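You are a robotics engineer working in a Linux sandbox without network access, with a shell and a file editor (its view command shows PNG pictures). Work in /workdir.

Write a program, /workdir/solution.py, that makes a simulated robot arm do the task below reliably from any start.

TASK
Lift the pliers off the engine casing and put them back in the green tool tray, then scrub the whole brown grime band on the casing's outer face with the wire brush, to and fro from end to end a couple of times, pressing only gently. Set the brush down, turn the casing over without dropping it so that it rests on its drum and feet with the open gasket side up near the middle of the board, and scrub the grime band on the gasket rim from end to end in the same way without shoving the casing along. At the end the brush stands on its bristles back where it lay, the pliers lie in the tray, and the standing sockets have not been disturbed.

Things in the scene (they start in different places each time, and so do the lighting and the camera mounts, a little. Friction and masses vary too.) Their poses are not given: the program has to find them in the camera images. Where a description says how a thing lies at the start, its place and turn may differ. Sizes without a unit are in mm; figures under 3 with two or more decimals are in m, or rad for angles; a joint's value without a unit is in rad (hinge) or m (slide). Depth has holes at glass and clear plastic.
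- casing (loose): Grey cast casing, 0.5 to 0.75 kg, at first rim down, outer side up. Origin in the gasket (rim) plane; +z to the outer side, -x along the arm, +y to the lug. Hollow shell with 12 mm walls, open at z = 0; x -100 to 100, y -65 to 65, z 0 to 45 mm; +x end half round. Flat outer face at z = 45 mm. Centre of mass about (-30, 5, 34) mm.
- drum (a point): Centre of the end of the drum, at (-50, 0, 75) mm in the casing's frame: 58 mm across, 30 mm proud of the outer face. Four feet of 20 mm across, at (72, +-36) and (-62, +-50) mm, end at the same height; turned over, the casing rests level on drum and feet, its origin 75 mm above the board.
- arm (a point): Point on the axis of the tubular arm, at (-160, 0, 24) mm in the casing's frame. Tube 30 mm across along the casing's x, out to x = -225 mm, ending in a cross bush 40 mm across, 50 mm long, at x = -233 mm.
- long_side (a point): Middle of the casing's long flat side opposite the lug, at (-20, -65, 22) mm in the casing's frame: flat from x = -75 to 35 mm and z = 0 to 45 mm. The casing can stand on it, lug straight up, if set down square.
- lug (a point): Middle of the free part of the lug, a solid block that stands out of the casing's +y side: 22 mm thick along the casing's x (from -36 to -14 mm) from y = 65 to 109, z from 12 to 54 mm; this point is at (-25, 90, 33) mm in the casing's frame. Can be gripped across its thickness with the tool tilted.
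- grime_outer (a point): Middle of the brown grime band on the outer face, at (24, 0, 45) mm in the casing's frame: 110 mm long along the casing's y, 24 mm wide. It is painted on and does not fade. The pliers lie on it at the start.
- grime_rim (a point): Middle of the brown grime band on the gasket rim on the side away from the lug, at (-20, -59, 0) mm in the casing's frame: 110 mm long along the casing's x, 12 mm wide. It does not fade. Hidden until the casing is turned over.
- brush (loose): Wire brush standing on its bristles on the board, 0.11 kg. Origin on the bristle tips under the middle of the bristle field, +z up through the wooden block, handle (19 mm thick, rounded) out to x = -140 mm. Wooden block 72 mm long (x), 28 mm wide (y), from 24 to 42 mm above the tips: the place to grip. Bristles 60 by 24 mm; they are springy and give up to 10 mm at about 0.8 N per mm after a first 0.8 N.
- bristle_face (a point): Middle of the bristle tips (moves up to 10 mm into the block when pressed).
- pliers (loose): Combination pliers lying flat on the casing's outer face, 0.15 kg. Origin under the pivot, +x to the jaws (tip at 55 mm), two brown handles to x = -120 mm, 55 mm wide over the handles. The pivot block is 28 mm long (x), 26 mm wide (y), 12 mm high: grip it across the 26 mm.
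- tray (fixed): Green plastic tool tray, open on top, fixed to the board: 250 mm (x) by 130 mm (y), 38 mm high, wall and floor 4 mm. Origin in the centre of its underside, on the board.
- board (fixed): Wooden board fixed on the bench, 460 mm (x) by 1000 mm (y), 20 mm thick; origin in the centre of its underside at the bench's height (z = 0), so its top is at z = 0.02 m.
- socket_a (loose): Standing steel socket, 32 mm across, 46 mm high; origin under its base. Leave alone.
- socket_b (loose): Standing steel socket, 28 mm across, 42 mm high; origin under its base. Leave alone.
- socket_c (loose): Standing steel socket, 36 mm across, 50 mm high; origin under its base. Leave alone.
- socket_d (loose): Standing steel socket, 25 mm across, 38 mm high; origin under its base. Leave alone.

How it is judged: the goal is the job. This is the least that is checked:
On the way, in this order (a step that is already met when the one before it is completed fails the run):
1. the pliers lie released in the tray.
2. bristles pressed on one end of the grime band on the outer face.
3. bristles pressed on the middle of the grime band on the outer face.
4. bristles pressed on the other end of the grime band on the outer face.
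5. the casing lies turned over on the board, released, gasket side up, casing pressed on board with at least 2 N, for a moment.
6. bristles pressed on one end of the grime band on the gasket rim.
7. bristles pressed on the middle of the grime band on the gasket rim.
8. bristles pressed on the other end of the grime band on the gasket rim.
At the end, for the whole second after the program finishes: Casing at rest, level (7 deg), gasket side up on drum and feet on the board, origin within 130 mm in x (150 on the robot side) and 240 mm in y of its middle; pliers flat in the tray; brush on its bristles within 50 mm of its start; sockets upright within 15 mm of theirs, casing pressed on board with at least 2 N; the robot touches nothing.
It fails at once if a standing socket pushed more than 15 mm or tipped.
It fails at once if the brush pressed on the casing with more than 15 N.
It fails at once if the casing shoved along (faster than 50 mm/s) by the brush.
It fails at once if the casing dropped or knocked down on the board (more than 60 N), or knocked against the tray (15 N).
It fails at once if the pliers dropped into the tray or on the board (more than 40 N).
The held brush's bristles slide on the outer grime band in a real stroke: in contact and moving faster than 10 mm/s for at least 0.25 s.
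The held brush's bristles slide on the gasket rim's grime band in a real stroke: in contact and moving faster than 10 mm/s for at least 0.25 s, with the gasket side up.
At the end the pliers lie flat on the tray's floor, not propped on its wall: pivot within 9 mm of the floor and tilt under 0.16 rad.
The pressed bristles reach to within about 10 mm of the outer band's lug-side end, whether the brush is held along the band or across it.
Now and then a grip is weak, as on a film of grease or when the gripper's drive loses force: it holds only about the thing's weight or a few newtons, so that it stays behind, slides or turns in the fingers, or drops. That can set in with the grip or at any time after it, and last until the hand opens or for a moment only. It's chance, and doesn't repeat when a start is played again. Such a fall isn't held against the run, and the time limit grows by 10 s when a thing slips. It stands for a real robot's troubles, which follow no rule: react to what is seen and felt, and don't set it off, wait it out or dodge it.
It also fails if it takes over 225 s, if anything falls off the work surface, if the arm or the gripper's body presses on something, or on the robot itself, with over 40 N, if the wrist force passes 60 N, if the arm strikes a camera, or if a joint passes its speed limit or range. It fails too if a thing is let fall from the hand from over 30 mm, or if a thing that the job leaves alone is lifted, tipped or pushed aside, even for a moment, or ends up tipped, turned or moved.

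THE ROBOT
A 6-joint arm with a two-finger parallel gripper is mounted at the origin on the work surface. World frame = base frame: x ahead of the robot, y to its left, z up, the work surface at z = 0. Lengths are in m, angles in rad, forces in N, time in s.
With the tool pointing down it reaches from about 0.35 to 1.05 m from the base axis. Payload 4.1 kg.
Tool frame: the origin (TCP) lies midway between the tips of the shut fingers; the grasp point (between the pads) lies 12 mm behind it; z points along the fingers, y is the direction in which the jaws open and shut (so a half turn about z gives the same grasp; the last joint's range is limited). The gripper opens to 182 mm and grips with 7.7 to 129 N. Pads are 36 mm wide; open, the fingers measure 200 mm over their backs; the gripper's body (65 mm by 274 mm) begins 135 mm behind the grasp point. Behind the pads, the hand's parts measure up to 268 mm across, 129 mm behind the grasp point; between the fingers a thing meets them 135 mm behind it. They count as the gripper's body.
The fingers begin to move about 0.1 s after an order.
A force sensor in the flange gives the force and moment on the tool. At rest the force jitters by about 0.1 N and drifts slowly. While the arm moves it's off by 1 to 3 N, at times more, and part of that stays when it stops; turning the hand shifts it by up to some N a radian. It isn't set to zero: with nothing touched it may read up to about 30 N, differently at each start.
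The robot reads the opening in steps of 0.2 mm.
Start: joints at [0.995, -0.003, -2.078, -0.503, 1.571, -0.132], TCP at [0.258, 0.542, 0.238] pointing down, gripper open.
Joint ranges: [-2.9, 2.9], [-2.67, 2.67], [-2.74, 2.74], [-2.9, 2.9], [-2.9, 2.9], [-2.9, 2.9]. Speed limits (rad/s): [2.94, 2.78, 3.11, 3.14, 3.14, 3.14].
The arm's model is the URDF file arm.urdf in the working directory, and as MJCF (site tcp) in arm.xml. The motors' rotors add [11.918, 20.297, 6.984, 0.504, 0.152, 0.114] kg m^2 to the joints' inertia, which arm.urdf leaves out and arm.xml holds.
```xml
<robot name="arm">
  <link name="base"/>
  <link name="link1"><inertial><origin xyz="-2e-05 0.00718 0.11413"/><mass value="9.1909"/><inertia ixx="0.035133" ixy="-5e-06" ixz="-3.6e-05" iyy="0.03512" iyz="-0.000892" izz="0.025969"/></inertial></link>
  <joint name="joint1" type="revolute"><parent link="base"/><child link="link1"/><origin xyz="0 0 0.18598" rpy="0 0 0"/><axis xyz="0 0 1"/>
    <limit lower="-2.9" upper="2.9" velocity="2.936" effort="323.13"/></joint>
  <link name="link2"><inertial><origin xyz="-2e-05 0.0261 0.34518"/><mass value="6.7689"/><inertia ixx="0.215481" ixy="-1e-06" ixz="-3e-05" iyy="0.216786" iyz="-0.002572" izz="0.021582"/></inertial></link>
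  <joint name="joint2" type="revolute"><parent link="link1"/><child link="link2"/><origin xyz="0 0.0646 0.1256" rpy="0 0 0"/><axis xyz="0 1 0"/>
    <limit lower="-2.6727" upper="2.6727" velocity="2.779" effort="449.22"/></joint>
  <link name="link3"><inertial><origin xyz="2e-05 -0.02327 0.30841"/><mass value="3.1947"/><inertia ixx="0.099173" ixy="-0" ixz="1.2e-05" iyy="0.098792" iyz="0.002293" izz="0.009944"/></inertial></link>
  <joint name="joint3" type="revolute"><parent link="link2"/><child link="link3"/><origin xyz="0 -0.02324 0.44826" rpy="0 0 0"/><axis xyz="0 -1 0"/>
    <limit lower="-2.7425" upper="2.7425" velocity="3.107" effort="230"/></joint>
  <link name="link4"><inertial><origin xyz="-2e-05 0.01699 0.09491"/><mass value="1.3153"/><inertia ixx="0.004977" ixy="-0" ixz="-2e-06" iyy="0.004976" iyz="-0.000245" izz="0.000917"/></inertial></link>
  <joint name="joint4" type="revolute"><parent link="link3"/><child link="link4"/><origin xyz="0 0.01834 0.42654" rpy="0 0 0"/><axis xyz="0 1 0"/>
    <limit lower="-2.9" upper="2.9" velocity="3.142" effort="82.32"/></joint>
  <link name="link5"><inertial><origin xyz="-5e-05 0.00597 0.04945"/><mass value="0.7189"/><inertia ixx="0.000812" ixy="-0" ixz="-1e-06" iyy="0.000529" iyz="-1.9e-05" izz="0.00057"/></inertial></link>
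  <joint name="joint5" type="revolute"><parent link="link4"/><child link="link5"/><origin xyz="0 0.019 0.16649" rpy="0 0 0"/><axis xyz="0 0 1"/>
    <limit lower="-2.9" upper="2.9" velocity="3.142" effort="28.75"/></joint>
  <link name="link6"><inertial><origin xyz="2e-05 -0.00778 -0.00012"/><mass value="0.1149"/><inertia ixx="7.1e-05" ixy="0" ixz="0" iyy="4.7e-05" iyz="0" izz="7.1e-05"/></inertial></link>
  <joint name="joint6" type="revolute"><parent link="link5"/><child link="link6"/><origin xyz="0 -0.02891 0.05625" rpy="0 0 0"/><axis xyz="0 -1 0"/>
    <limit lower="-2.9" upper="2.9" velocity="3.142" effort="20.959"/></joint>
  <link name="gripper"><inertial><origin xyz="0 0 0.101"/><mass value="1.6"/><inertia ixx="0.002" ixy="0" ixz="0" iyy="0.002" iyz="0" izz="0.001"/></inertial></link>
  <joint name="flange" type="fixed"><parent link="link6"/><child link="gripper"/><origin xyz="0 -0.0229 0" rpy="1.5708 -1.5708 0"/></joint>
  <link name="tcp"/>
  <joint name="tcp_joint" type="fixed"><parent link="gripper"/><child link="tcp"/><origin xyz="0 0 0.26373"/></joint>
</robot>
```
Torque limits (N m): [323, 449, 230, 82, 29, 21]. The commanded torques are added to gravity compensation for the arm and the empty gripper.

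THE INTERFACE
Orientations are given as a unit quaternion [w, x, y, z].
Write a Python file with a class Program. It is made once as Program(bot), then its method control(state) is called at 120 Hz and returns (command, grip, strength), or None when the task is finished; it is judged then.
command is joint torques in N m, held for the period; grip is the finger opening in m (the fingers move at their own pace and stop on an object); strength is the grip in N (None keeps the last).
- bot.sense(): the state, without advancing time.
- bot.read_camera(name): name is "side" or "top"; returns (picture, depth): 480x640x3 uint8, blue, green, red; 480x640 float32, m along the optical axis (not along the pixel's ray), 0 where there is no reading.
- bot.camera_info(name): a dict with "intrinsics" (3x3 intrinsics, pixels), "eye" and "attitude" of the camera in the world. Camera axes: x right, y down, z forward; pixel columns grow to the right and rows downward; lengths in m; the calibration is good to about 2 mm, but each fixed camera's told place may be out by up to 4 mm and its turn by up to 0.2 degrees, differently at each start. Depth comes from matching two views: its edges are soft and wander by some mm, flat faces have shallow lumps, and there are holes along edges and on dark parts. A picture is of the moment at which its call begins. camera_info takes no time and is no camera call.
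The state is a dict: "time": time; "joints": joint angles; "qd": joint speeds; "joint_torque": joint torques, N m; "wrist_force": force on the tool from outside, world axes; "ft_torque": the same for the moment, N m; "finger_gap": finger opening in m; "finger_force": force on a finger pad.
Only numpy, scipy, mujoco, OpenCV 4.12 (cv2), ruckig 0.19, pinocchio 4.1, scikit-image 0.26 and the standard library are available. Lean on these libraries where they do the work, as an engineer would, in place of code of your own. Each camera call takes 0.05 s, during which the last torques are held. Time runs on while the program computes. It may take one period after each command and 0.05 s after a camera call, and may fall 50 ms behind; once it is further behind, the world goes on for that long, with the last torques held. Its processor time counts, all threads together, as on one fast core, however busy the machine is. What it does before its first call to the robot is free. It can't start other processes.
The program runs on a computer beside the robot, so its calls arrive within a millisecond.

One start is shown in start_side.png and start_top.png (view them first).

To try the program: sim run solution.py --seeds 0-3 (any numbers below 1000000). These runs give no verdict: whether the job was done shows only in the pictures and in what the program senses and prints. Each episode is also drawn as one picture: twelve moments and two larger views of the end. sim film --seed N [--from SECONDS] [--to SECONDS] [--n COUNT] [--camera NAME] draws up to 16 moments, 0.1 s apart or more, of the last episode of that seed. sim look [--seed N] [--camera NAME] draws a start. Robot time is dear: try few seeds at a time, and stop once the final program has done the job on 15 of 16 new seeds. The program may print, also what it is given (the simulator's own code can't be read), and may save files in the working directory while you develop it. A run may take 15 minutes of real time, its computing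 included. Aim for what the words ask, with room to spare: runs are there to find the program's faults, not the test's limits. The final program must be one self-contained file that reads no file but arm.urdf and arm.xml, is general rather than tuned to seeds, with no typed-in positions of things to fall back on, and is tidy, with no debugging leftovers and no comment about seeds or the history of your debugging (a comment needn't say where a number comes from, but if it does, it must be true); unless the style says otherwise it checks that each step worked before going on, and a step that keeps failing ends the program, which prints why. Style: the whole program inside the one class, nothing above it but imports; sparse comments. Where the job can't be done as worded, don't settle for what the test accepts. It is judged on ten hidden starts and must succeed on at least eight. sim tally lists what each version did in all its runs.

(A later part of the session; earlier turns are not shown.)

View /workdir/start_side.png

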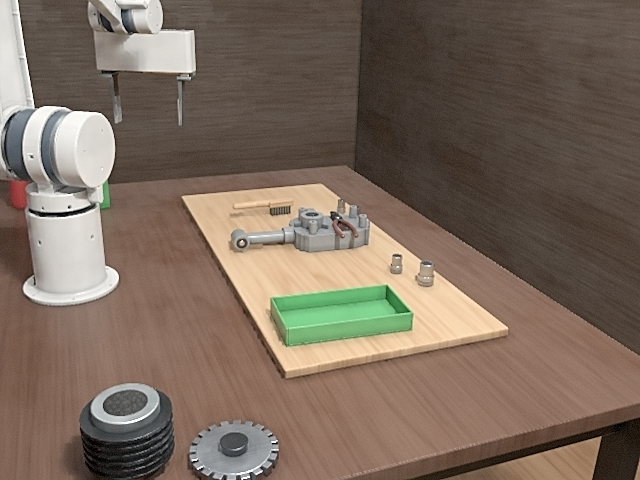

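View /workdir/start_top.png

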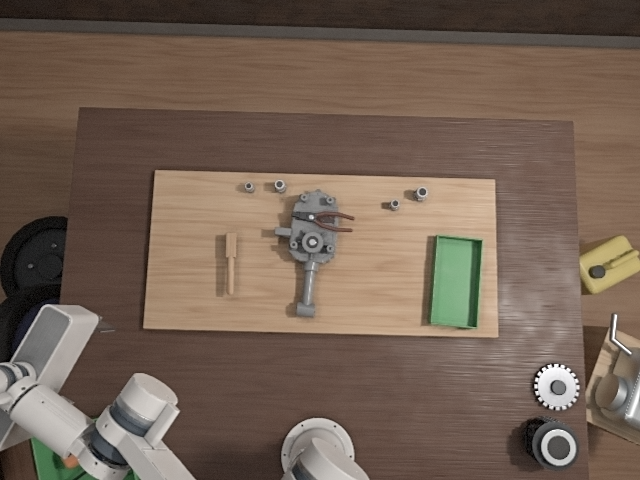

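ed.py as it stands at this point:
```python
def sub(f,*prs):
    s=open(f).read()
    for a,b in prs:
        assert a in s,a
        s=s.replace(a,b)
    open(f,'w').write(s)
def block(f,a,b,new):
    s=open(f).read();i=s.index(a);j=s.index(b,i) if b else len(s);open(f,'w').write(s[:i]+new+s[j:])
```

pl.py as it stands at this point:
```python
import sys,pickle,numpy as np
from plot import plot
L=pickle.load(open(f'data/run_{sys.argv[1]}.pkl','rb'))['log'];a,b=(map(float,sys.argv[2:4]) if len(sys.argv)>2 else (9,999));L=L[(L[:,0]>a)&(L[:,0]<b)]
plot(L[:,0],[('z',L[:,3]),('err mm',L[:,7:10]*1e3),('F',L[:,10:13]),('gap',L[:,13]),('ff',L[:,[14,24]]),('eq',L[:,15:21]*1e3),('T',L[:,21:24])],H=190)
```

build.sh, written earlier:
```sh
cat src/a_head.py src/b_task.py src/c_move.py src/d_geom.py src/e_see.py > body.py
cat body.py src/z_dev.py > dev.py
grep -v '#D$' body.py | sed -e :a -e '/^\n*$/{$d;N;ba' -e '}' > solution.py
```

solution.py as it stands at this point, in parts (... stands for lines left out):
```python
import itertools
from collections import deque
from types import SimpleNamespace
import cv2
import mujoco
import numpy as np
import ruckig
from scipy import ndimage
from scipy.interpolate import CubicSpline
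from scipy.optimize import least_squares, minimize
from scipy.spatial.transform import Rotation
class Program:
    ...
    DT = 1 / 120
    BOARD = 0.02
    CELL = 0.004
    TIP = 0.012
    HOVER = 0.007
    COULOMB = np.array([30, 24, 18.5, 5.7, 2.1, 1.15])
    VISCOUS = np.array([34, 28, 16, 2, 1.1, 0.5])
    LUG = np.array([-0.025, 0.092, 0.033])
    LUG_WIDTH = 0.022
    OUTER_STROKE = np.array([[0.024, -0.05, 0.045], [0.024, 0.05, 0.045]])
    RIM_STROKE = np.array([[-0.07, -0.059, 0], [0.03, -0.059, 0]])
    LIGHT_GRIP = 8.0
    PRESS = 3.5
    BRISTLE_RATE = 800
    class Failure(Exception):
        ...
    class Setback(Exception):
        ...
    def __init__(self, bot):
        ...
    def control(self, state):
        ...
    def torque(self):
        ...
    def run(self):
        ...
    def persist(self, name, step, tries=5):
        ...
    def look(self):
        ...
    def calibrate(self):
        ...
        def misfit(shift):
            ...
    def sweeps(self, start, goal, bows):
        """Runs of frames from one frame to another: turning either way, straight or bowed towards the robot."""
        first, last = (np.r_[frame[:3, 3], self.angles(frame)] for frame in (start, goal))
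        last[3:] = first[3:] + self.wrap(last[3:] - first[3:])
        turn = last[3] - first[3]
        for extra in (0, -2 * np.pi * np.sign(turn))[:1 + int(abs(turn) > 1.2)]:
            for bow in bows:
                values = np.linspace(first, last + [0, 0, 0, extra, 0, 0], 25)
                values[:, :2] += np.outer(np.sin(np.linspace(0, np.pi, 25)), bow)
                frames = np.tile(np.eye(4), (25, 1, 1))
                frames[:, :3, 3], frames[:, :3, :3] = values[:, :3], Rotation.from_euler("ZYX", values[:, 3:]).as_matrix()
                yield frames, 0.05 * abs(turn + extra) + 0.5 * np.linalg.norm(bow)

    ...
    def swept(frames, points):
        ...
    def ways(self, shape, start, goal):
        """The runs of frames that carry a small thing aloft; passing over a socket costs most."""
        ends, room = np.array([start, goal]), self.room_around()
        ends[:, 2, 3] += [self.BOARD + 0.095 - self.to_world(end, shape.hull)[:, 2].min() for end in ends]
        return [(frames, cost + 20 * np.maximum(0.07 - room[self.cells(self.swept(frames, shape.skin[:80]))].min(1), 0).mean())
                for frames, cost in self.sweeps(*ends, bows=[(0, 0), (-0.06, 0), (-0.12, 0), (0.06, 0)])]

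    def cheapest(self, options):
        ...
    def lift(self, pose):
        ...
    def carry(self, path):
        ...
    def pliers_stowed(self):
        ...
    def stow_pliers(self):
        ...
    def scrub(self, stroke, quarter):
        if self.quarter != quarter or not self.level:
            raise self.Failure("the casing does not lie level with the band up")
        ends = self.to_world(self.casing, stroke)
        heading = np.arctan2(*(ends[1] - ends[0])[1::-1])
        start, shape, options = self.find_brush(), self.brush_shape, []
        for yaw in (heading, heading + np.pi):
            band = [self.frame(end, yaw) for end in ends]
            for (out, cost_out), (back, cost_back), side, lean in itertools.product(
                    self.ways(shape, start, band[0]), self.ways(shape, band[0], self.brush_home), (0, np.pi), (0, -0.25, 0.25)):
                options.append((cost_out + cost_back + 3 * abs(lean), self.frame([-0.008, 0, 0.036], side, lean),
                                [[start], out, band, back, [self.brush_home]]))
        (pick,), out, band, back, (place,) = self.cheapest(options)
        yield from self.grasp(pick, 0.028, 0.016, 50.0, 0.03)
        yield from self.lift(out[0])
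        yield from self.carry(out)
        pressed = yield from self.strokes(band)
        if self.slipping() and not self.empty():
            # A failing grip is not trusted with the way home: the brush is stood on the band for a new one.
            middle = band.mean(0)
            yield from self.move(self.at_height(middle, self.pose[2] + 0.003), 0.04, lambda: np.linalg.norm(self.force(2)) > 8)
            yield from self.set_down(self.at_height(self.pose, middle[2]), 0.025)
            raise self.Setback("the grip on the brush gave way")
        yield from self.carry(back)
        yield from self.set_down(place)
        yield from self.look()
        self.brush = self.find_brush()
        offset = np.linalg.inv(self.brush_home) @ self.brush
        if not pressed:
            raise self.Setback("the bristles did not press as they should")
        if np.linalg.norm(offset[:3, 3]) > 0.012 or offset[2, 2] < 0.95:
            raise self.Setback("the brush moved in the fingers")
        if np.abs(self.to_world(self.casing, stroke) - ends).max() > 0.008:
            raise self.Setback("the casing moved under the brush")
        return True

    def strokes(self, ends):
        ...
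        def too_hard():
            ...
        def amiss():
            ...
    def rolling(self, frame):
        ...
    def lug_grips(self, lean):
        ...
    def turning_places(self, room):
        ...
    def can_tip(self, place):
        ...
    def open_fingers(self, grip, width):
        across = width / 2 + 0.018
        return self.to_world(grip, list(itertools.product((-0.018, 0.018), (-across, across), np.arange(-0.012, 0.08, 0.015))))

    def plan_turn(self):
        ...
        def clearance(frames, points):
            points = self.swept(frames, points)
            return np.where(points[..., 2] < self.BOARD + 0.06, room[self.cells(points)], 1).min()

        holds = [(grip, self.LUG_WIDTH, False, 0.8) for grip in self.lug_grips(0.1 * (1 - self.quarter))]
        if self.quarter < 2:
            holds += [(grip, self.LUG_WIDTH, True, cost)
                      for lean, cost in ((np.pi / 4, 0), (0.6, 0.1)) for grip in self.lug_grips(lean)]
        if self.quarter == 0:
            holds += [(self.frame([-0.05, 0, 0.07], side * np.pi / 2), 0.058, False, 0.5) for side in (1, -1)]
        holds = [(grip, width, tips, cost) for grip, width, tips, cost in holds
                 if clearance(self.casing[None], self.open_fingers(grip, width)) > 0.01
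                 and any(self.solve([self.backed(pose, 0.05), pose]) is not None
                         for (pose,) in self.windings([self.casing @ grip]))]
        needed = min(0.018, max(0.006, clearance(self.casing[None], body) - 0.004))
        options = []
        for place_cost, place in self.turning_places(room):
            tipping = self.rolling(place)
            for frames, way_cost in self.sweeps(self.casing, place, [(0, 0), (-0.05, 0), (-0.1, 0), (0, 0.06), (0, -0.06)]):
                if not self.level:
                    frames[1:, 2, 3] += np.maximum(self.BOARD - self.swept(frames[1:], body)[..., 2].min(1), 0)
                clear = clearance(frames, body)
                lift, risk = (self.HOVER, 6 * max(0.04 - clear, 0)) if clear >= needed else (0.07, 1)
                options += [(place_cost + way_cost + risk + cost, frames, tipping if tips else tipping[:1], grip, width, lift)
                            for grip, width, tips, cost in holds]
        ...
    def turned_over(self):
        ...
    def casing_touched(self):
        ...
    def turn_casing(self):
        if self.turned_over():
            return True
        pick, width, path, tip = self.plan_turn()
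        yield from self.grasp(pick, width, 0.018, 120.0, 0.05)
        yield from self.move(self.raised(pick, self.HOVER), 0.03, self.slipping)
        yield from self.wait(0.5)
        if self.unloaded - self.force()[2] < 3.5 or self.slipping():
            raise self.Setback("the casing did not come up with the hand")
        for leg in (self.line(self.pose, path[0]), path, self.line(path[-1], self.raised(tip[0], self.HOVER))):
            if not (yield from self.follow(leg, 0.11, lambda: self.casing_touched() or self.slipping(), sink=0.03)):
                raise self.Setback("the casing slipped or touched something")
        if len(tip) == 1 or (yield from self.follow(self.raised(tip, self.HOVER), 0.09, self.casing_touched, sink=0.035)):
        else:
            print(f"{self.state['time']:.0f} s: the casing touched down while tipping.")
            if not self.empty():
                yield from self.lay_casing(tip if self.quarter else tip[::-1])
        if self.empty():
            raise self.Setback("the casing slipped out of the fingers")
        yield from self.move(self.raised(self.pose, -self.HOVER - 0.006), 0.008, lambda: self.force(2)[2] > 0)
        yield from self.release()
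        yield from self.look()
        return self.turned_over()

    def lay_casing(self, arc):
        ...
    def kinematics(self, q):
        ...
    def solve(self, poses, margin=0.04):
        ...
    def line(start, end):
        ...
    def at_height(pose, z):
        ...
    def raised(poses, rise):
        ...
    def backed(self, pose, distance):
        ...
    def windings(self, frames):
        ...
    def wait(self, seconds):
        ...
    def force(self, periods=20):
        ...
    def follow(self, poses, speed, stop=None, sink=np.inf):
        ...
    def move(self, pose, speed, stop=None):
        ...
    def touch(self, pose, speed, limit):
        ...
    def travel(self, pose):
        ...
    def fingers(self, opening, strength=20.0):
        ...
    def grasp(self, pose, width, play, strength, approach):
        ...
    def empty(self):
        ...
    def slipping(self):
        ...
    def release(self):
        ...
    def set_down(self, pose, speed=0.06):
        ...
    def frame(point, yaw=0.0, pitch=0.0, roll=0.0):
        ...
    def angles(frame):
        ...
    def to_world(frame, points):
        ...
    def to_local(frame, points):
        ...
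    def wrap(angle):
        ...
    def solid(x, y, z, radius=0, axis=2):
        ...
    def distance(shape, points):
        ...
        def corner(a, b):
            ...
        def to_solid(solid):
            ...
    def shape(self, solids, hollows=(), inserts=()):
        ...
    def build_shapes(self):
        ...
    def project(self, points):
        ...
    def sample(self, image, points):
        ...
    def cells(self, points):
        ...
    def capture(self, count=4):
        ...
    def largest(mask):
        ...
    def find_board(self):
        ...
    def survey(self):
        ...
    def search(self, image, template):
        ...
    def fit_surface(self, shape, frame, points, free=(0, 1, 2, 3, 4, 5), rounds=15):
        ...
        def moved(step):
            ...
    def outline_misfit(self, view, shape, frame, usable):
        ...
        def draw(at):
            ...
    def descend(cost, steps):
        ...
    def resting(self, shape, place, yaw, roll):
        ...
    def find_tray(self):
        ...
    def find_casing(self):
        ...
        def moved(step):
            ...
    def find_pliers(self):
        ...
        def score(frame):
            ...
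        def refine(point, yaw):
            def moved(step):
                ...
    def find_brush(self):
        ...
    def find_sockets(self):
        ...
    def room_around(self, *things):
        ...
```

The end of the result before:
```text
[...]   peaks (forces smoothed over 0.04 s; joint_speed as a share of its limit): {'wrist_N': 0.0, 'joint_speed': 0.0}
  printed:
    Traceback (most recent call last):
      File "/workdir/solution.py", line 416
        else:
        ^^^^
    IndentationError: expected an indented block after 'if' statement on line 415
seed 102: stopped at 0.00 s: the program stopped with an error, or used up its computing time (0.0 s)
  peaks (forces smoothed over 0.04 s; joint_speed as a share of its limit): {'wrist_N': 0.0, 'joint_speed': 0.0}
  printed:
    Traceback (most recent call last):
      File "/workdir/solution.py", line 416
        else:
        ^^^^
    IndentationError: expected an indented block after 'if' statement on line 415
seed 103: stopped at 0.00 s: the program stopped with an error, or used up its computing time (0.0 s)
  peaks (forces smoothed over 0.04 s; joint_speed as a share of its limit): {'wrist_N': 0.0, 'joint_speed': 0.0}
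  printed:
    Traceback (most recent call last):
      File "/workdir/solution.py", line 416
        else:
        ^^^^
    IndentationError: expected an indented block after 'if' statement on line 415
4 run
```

```bash
cd /workdir; python - <<'E'
from ed import *
f='src/b_task.py'
sub(f,("""        if len(tip) == 1 or (yield from self.follow(self.raised(tip, self.HOVER), 0.09, self.casing_touched, sink=0.035)):
            self.note('weight', self.force())  #D
        else:
""","""        if len(tip) > 1 and not (yield from self.follow(aloft, 0.09, self.casing_touched, sink=0.035)):
"""),
("        for leg in (self.line(self.pose, path[0]), path, self.line(path[-1], self.raised(tip[0], self.HOVER))):","        aloft = self.raised(tip, self.HOVER)\n        for leg in (self.line(self.pose, path[0]), path, self.line(path[-1], aloft[0])):"),
("""        return [(frames, cost + 20 * np.maximum(0.07 - room[self.cells(self.swept(frames, shape.skin[:80]))].min(1), 0).mean())
                for frames, cost in self.sweeps(*ends, bows=[(0, 0), (-0.06, 0), (-0.12, 0), (0.06, 0)])]
""","""        for frames, cost in self.sweeps(*ends, bows=[(0, 0), (-0.06, 0), (-0.12, 0), (0.06, 0)]):
            clear = room[self.cells(self.swept(frames, shape.skin[:80]))].min(1)
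            yield frames, cost + 20 * np.maximum(0.07 - clear, 0).mean()
"""),
("self.brush_home), (0, np.pi), (0,","self.brush_home),\n                    (0, np.pi), (0,"),
("+ 0.003), 0.04, lambda","+ 0.003), 0.04,\n                                 lambda"),
("        return self.to_world(grip, list(itertools.product((-0.018, 0.018), (-across, across), np.arange(-0.012, 0.08, 0.015))))","        edges = itertools.product((-0.018, 0.018), (-across, across), np.arange(-0.012, 0.08, 0.015))\n        return self.to_world(grip, list(edges))"),
("tipping[:1], grip, width, lift)\n                            for","tipping[:1],\n                             grip, width, lift) for"),
("straight or bowed towards the robot.","straight or bowed, each with a cost."))
E
sh build.sh; python -m py_compile solution.py && OMP_NUM_THREADS=1 python t4.py 0 12 && sim run solution.py --seeds 100-103
cat > ends.py <<'E'
import cv2,numpy as np,sys,glob,os
I=[cv2.imread(max(glob.glob(f'pics/film_*_{s}.png'),key=os.path.getmtime)) for s in sys.argv[1:]]
cv2.imwrite('m.png',cv2.resize(np.vstack([np.hstack(I[:2]),np.hstack(I[2:])]),None,fx=.83,fy=.83,interpolation=cv2.INTER_AREA))
E
python ends.py 100 101 102 103
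```

View /workdir/m.png

```text
{'high': 0, 'regrip': 2, 'fail': 0} 0.3249793700000012 [-0.9488 -0.5268 -2.6929 -1.7107  0.7854 -2.8397] [ 0.9945  0.7569 -1.2198  0.4283  2.3539  2.6085] [-0.1046 -0.0356] [0.01 0.09]
seed 100: ran (151.02 s, 3.73 s of it while the program computed)
  peaks (forces smoothed over 0.04 s; joint_speed as a share of its limit): {'wrist_N': 13.75, 'joint_speed': 0.55}
  printed:
    81 s, turning the casing over: the casing slipped or touched something.
    93 s, turning the casing over: the casing did not come up with the hand.
    Done after 149 s.
seed 101: ran (126.12 s, 3.08 s of it while the program computed)
  peaks (forces smoothed over 0.04 s; joint_speed as a share of its limit): {'wrist_N': 7.06, 'joint_speed': 0.55}
  printed:
    Done after 125 s.
seed 102: ran (134.85 s, 3.38 s of it while the program computed)
  peaks (forces smoothed over 0.04 s; joint_speed as a share of its limit): {'wrist_N': 6.44, 'joint_speed': 0.55}
  printed:
    Done after 133 s.
seed 103: ran (141.9 s, 3.48 s of it while the program computed)
  peaks (forces smoothed over 0.04 s; joint_speed as a share of its limit): {'wrist_N': 11.12, 'joint_speed': 0.57}
  printed:
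    83 s, turning the casing over: the casing slipped or touched something.
    Done after 140 s.
seed 100 drawn, picture: /workdir/pics/film_45_100.png
seed 101 drawn, picture: /workdir/pics/film_45_101.png
seed 102 drawn, picture: /workdir/pics/film_45_102.png
seed 103 drawn, picture: /workdir/pics/film_45_103.png
4 run
```

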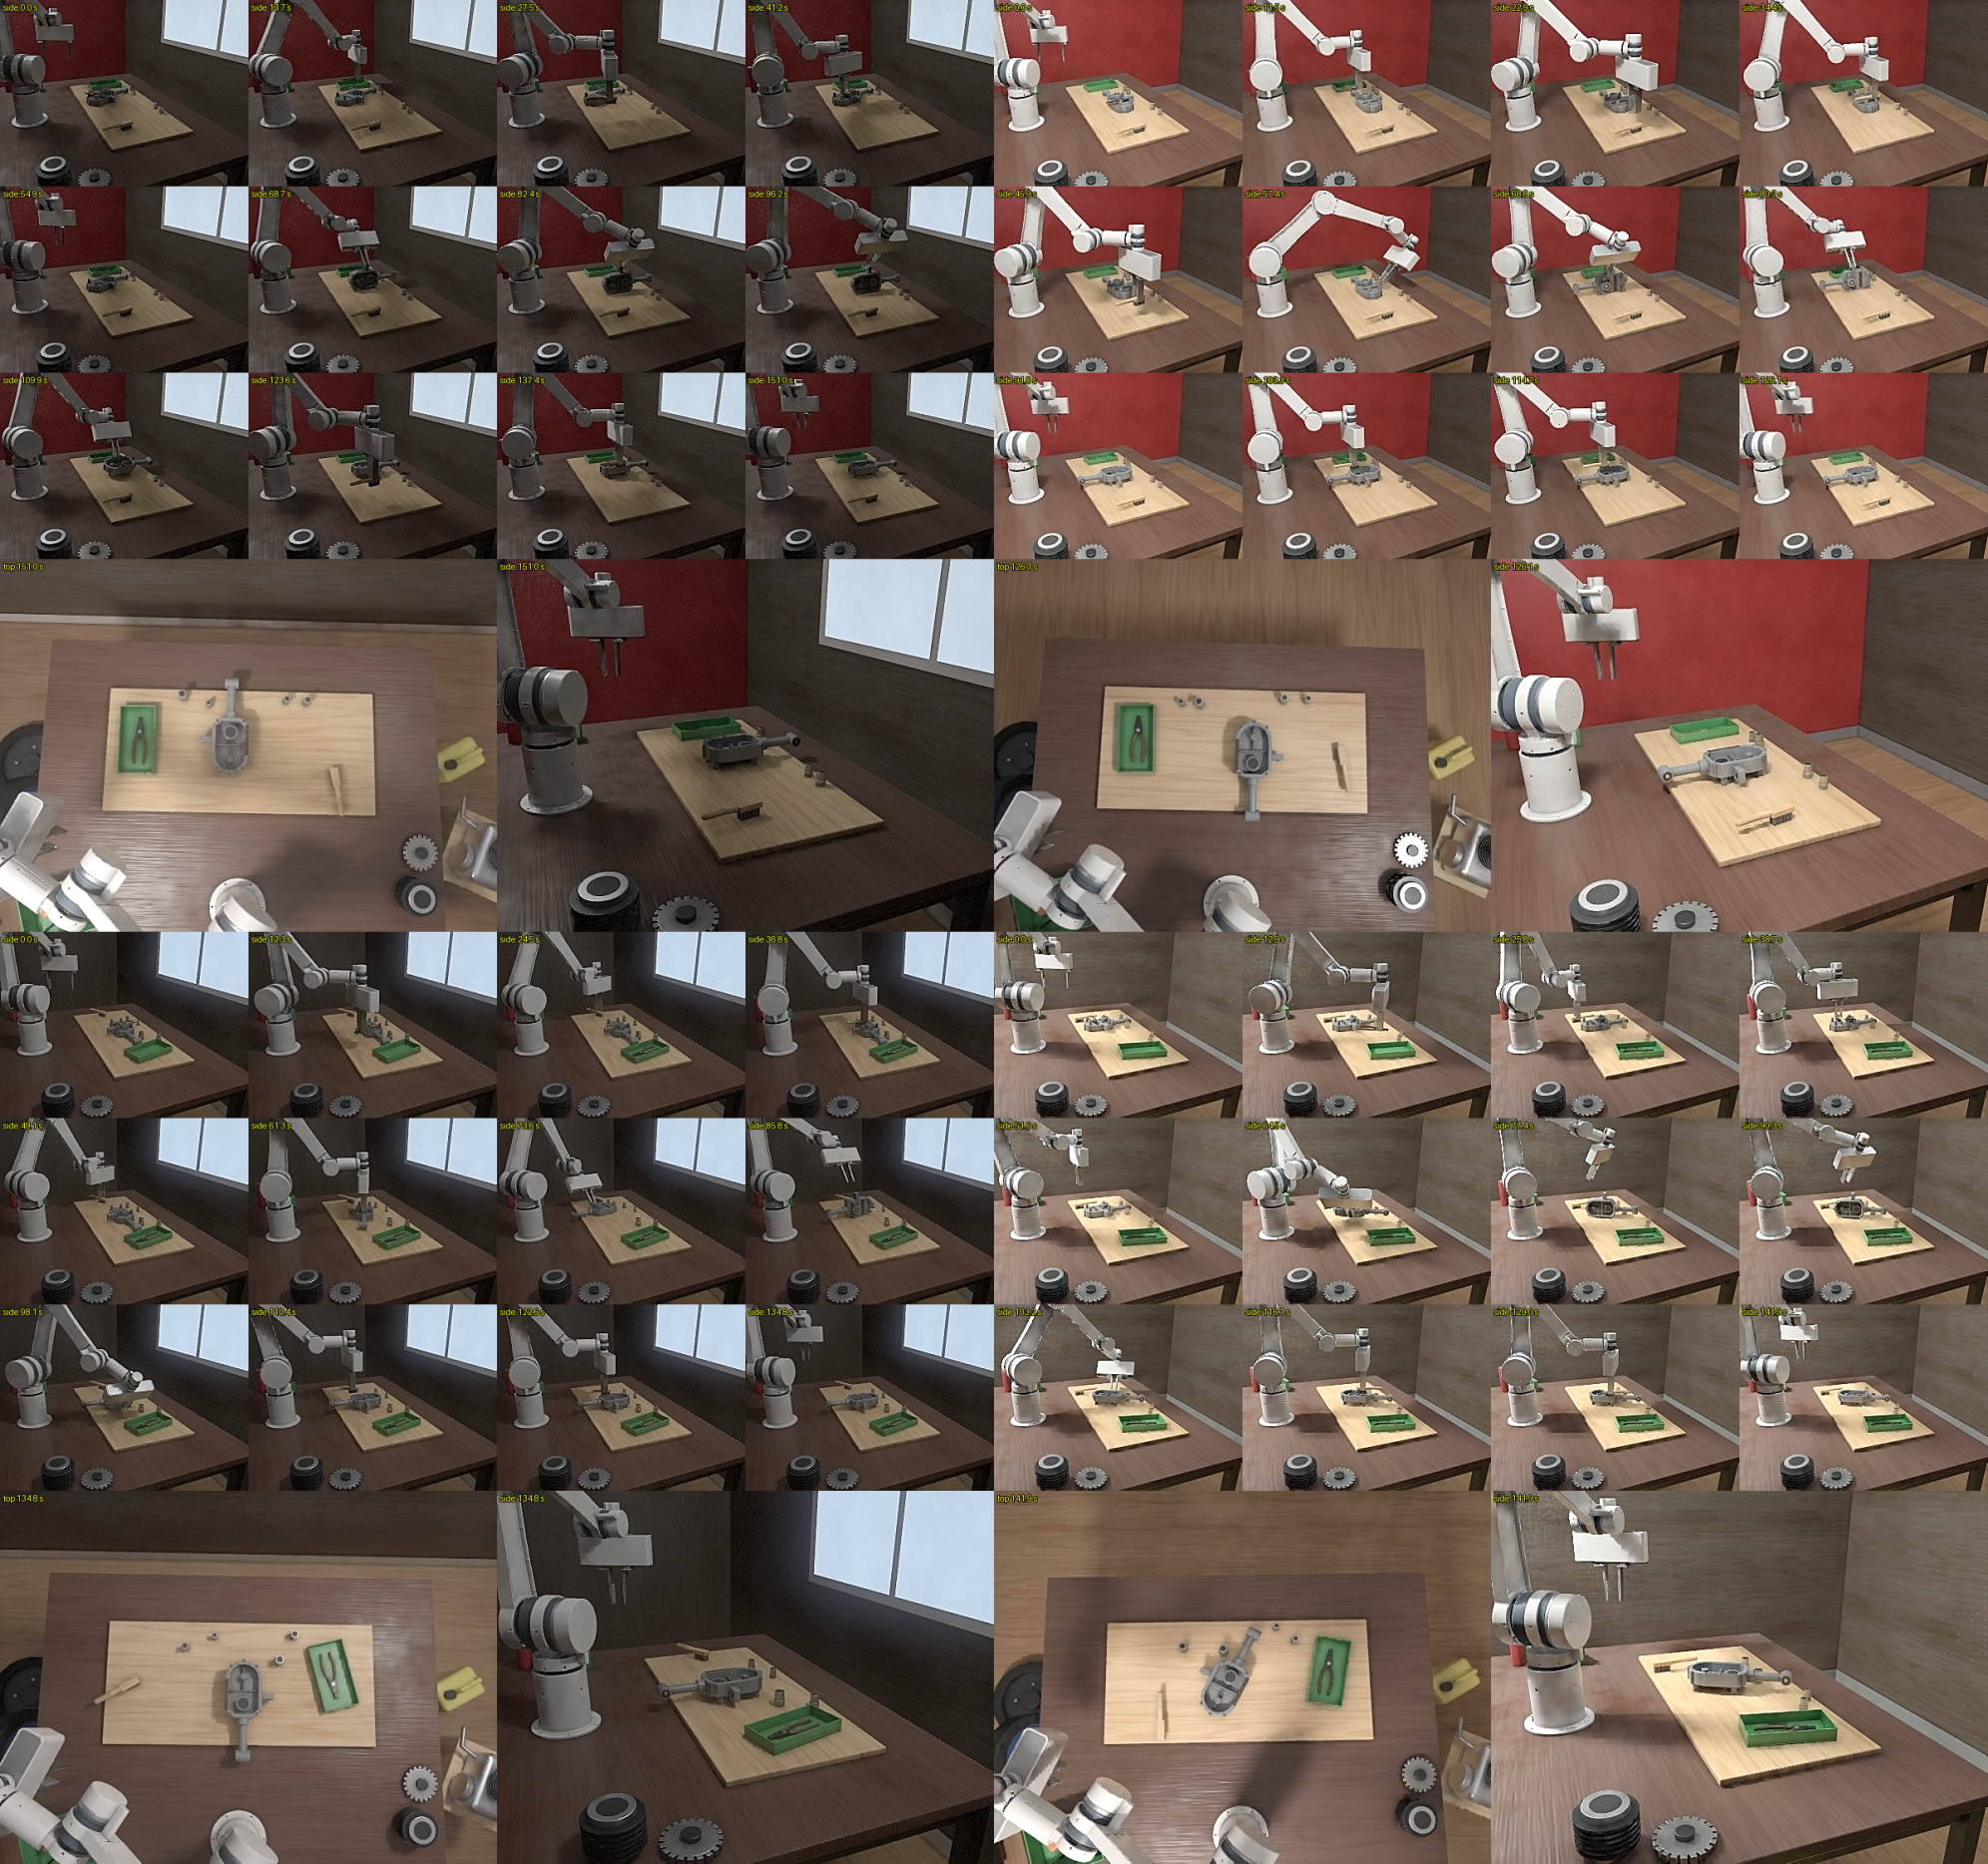

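```bash
cd /workdir; sim film --seed 103 --from 61 --to 72 --n 9 --camera side; echo "FAULTS={}" > faults.py; rm -f data/v_*; sim run dev.py --seeds 100,103 > o.txt; grep -v -E "outline|ends|==|brush \[|pliers \[" o.txt
```

View /workdir/pics/part_4_103.png

```text
picture: /workdir/pics/part_4_103.png
seed 100: ran (126.71 s, 3.56 s of it while the program computed)
  peaks (forces smoothed over 0.04 s; joint_speed as a share of its limit): {'wrist_N': 6.18, 'joint_speed': 0.55}
  printed:
    key 12128
    0.5 casing 0 [0.465 0.078 0.021] -2.7043 -0.0014 0.0102 0.0024
    5.2 calib [-0.643  4.601] [ 0.56  -0.002] 5.8026 [ -2.567  -2.495   0.779  12.255 -12.303  -7.541]
    5.2 casing 0 [0.464 0.083 0.021] -2.7043 -0.0014 0.0102 0.0024
    5.2 sockets [34, 57, 94, 123]
    10.6 grasp 0.0257 49.1206 [ 0.012  0.776 -1.5  ]
    16.1 set down 0.0418
    19.9 casing 0 [0.464 0.084 0.02 ] -2.7095 0.0043 0.0075 0.0019
    26.0 grasp 0.0278 50.0001 [-0.183  0.374 -0.159]
    32.6 press 3.9342
    35.3 press 4.2108
    38.1 press 3.9776
    40.9 press 4.2164
    49.7 set down -0.2582
    54.5 casing 0 [0.464 0.084 0.02 ] -2.7111 0.0043 -0.0024 0.0019
    54.9 offsets [0.002 0.002 0.   ] [ 0. -0.  0.  0. -0.  0.]
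    54.9 plan 0.022 True 13 [ 0.524  0.009  0.053 -1.149  0.785  0.   ] [ 0.595 -0.169  0.053 -1.571  0.785  0.   ] [ 0.595  0.021  0.177 -1.571 -0.785  0.   ]
    60.8 grasp 0.0216 119.9832 [-0.933  0.38   4.538]
    61.8 weight 5.1072
    69.6 down 0.4279
    73.6 casing 1 [ 0.57  -0.015  0.083] -3.1327 0.0079 -0.0172 0.0024
    74.0 plan 0.022 True 13 [ 0.595  0.02   0.177 -1.568  0.785  0.   ] [ 0.595 -0.069  0.177 -1.571  0.785  0.   ] [ 0.595  0.13   0.062 -1.571 -0.785  0.   ]
    79.8 grasp 0.0216 119.9986 [1.377 0.616 0.311]
    80.7 weight 5.6786
    87.8 down 1.6279
    92.2 casing 2 [0.569 0.039 0.096] 3.1332 -0.0 -0.0207 0.0023
    98.0 grasp 0.0278 49.9938 [-0.278 -0.376  0.755]
    103.5 press 4.058
    106.2 press 4.0519
    109.0 press 3.8046
    111.7 press 3.5742
    119.9 set down -0.2582
    124.7 casing 2 [0.569 0.039 0.096] 3.132 0.0006 -0.0073 0.0023
    125.2 offsets [0.001 0.003 0.   ] [-0.  0.  0. -0.  0.  0.]
    125.2 sockets [37, 61, 93, 112]
    Done after 125 s.
seed 103: ran (129.67 s, 3.58 s of it while the program computed)
  peaks (forces smoothed over 0.04 s; joint_speed as a share of its limit): {'wrist_N': 7.8, 'joint_speed': 0.56}
  printed:
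    key 55294
    0.4 casing 0 [0.48  0.129 0.023] -3.0897 -0.0174 -0.0296 0.0024
    5.2 calib [-4.798 -5.146] [0.562 0.004] 7.4321 [ 1.659 -2.888  0.324 -0.51   0.248 14.151]
    5.2 casing 0 [0.475 0.124 0.023] -3.0897 -0.0174 -0.0296 0.0024
    5.2 sockets [5, 39, 42, 83, 97]
    10.8 grasp 0.0257 49.6673 [-0.257  0.979  0.045]
    16.8 set down 0.0418
    21.7 casing 0 [0.477 0.122 0.02 ] -3.083 0.0039 0.0112 0.0018
    27.6 grasp 0.0278 49.9887 [ 0.867  0.65  -0.455]
    33.5 press 4.2288
    36.3 press 3.8112
    39.1 press 3.5021
    41.8 press 3.5741
    50.0 set down -0.5582
    54.6 casing 0 [0.477 0.121 0.02 ] -3.0766 0.0046 0.0064 0.002
    55.0 offsets [-0.001  0.     0.   ] [-0. -0.  0. -0. -0.  0.]
    55.0 plan 0.022 False 13 [ 0.507  0.029  0.053 -1.506  0.785  0.   ] [ 0.43  -0.114  0.053 -2.071  0.785 -0.   ] [ 0.521  0.053  0.177 -2.071 -0.785  0.   ]
    60.7 grasp 0.0216 119.991 [ 0.343  0.532 -3.227]
    61.7 weight 6.8626
    71.9 down -0.4388
    76.2 casing 1 [0.482 0.033 0.085] 2.658 -0.001 0.0138 0.0027
    76.5 plan 0.022 True 13 [ 0.521  0.053  0.177 -2.068  0.785  0.   ] [ 0.49  -0.054  0.177 -2.071  0.785  0.   ] [ 0.586  0.121  0.062 -2.071 -0.785  0.   ]
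    82.3 grasp 0.0216 119.9989 [-0.092  0.81  -0.608]
    83.2 weight 7.4168
    90.7 down -0.3054
    95.4 casing 2 [0.518 0.052 0.097] 2.6482 -0.0106 0.0077 0.0023
    101.1 grasp 0.0278 49.9784 [ 0.534  0.655 -0.953]
    106.6 press 4.1278
    109.3 press 3.281
    112.1 press 3.9398
    114.8 press 3.6997
    123.1 set down -0.3582
    127.7 casing 2 [0.519 0.052 0.097] 2.6443 -0.0114 0.0185 0.0022
    128.1 offsets [-0.     0.001  0.   ] [-0.  0.  0. -0.  0.  0.]
    128.1 sockets [41, 47, 85, 94]
    Done after 128 s.
seed 100 drawn, picture: /workdir/pics/film_47_100.png
seed 103 drawn, picture: /workdir/pics/film_47_103.png
2 run
```

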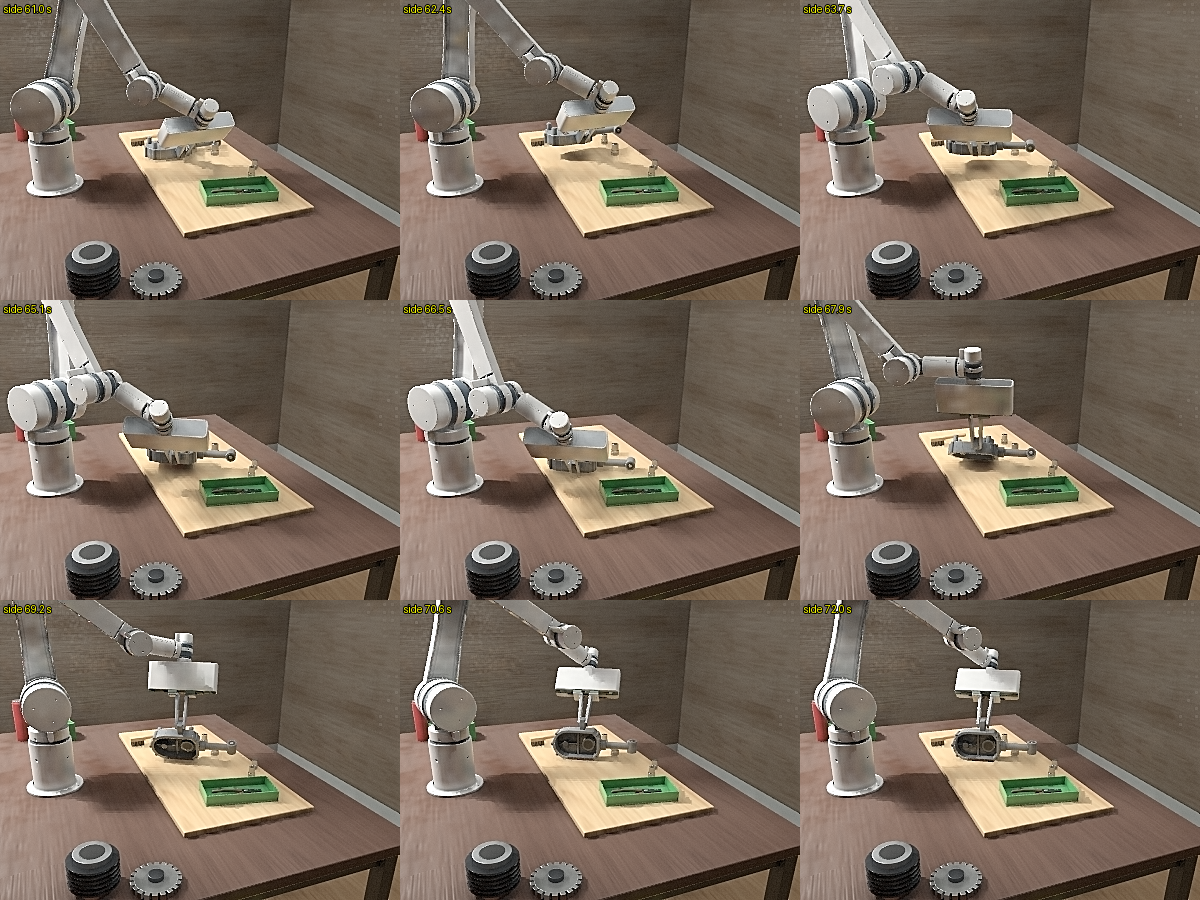

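```bash
cd /workdir; python - <<'E'
import pickle,numpy as np,mujoco
from scipy import ndimage,signal
m=mujoco.MjModel.from_xml_path('arm.xml');d=mujoco.MjData(m)
for k in('12128','55294','53227','19521','16041'):
    L=pickle.load(open(f'data/run_{k}.pkl','rb'))['log'];F=L[:,10:13];a=lambda n:signal.lfilter(np.ones(n)/n,1,F,axis=0)
    lab,n=ndimage.label(L[:,24]>100)
    for i in range(n):
        j=np.flatnonzero(lab==i+1)[150:-30];print(k,L[j[0],0].round(1),np.round([(a(10)-a(60))[j,2].max(),(a(2)-a(60))[j,2].max(),np.linalg.norm((a(2)-a(60))[j],axis=1).max(),L[j,14].min(),abs(L[j,7:10]).max()*1e3],2))
    r=[]
    for q in L[::10,25:31]: d.qpos[:]=q;mujoco.mj_kinematics(m,d);r.append([np.hypot(*d.xpos[4,:2]),d.xpos[4,2],q[2]])
    r=np.array(r);print('  tightest',r[r[:,2].argmin()].round(3))
E
python pl.py 55294 59 92
```

View /workdir/m.png

```text
12128 61.8 [  1.21   1.77   2.19 119.98   0.34]
12128 80.7 [  0.62   1.38   1.78 120.     0.24]
  tightest [ 0.214  0.401 -2.624]
55294 61.7 [  0.9    1.26   1.96 119.99   0.42]
55294 83.2 [ 0.81  1.79  1.98 85.76  0.91]
  tightest [ 0.215  0.392 -2.631]
53227 59.2 [  0.56   1.05   1.52 120.     0.56]
53227 74.0 [  0.75   1.31   1.95 119.92   0.33]
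53227 90.2 [  0.57   1.     2.05 120.     1.13]
  tightest [ 0.233  0.431 -2.552]
19521 61.3 [  0.77   1.22   2.02 120.     1.02]
19521 75.3 [  0.92   1.62   1.96 119.97   0.62]
19521 91.6 [  0.94   1.32   1.97 119.99   0.28]
  tightest [ 0.183  0.401 -2.695]
16041 61.9 [  0.57   1.05   2.32 120.     0.88]
16041 76.7 [ 2.26  6.78 20.82 44.49  1.48]
16041 91.4 [  0.58   1.09   1.71 119.99   0.46]
  tightest [ 0.267  0.393 -2.509]
```

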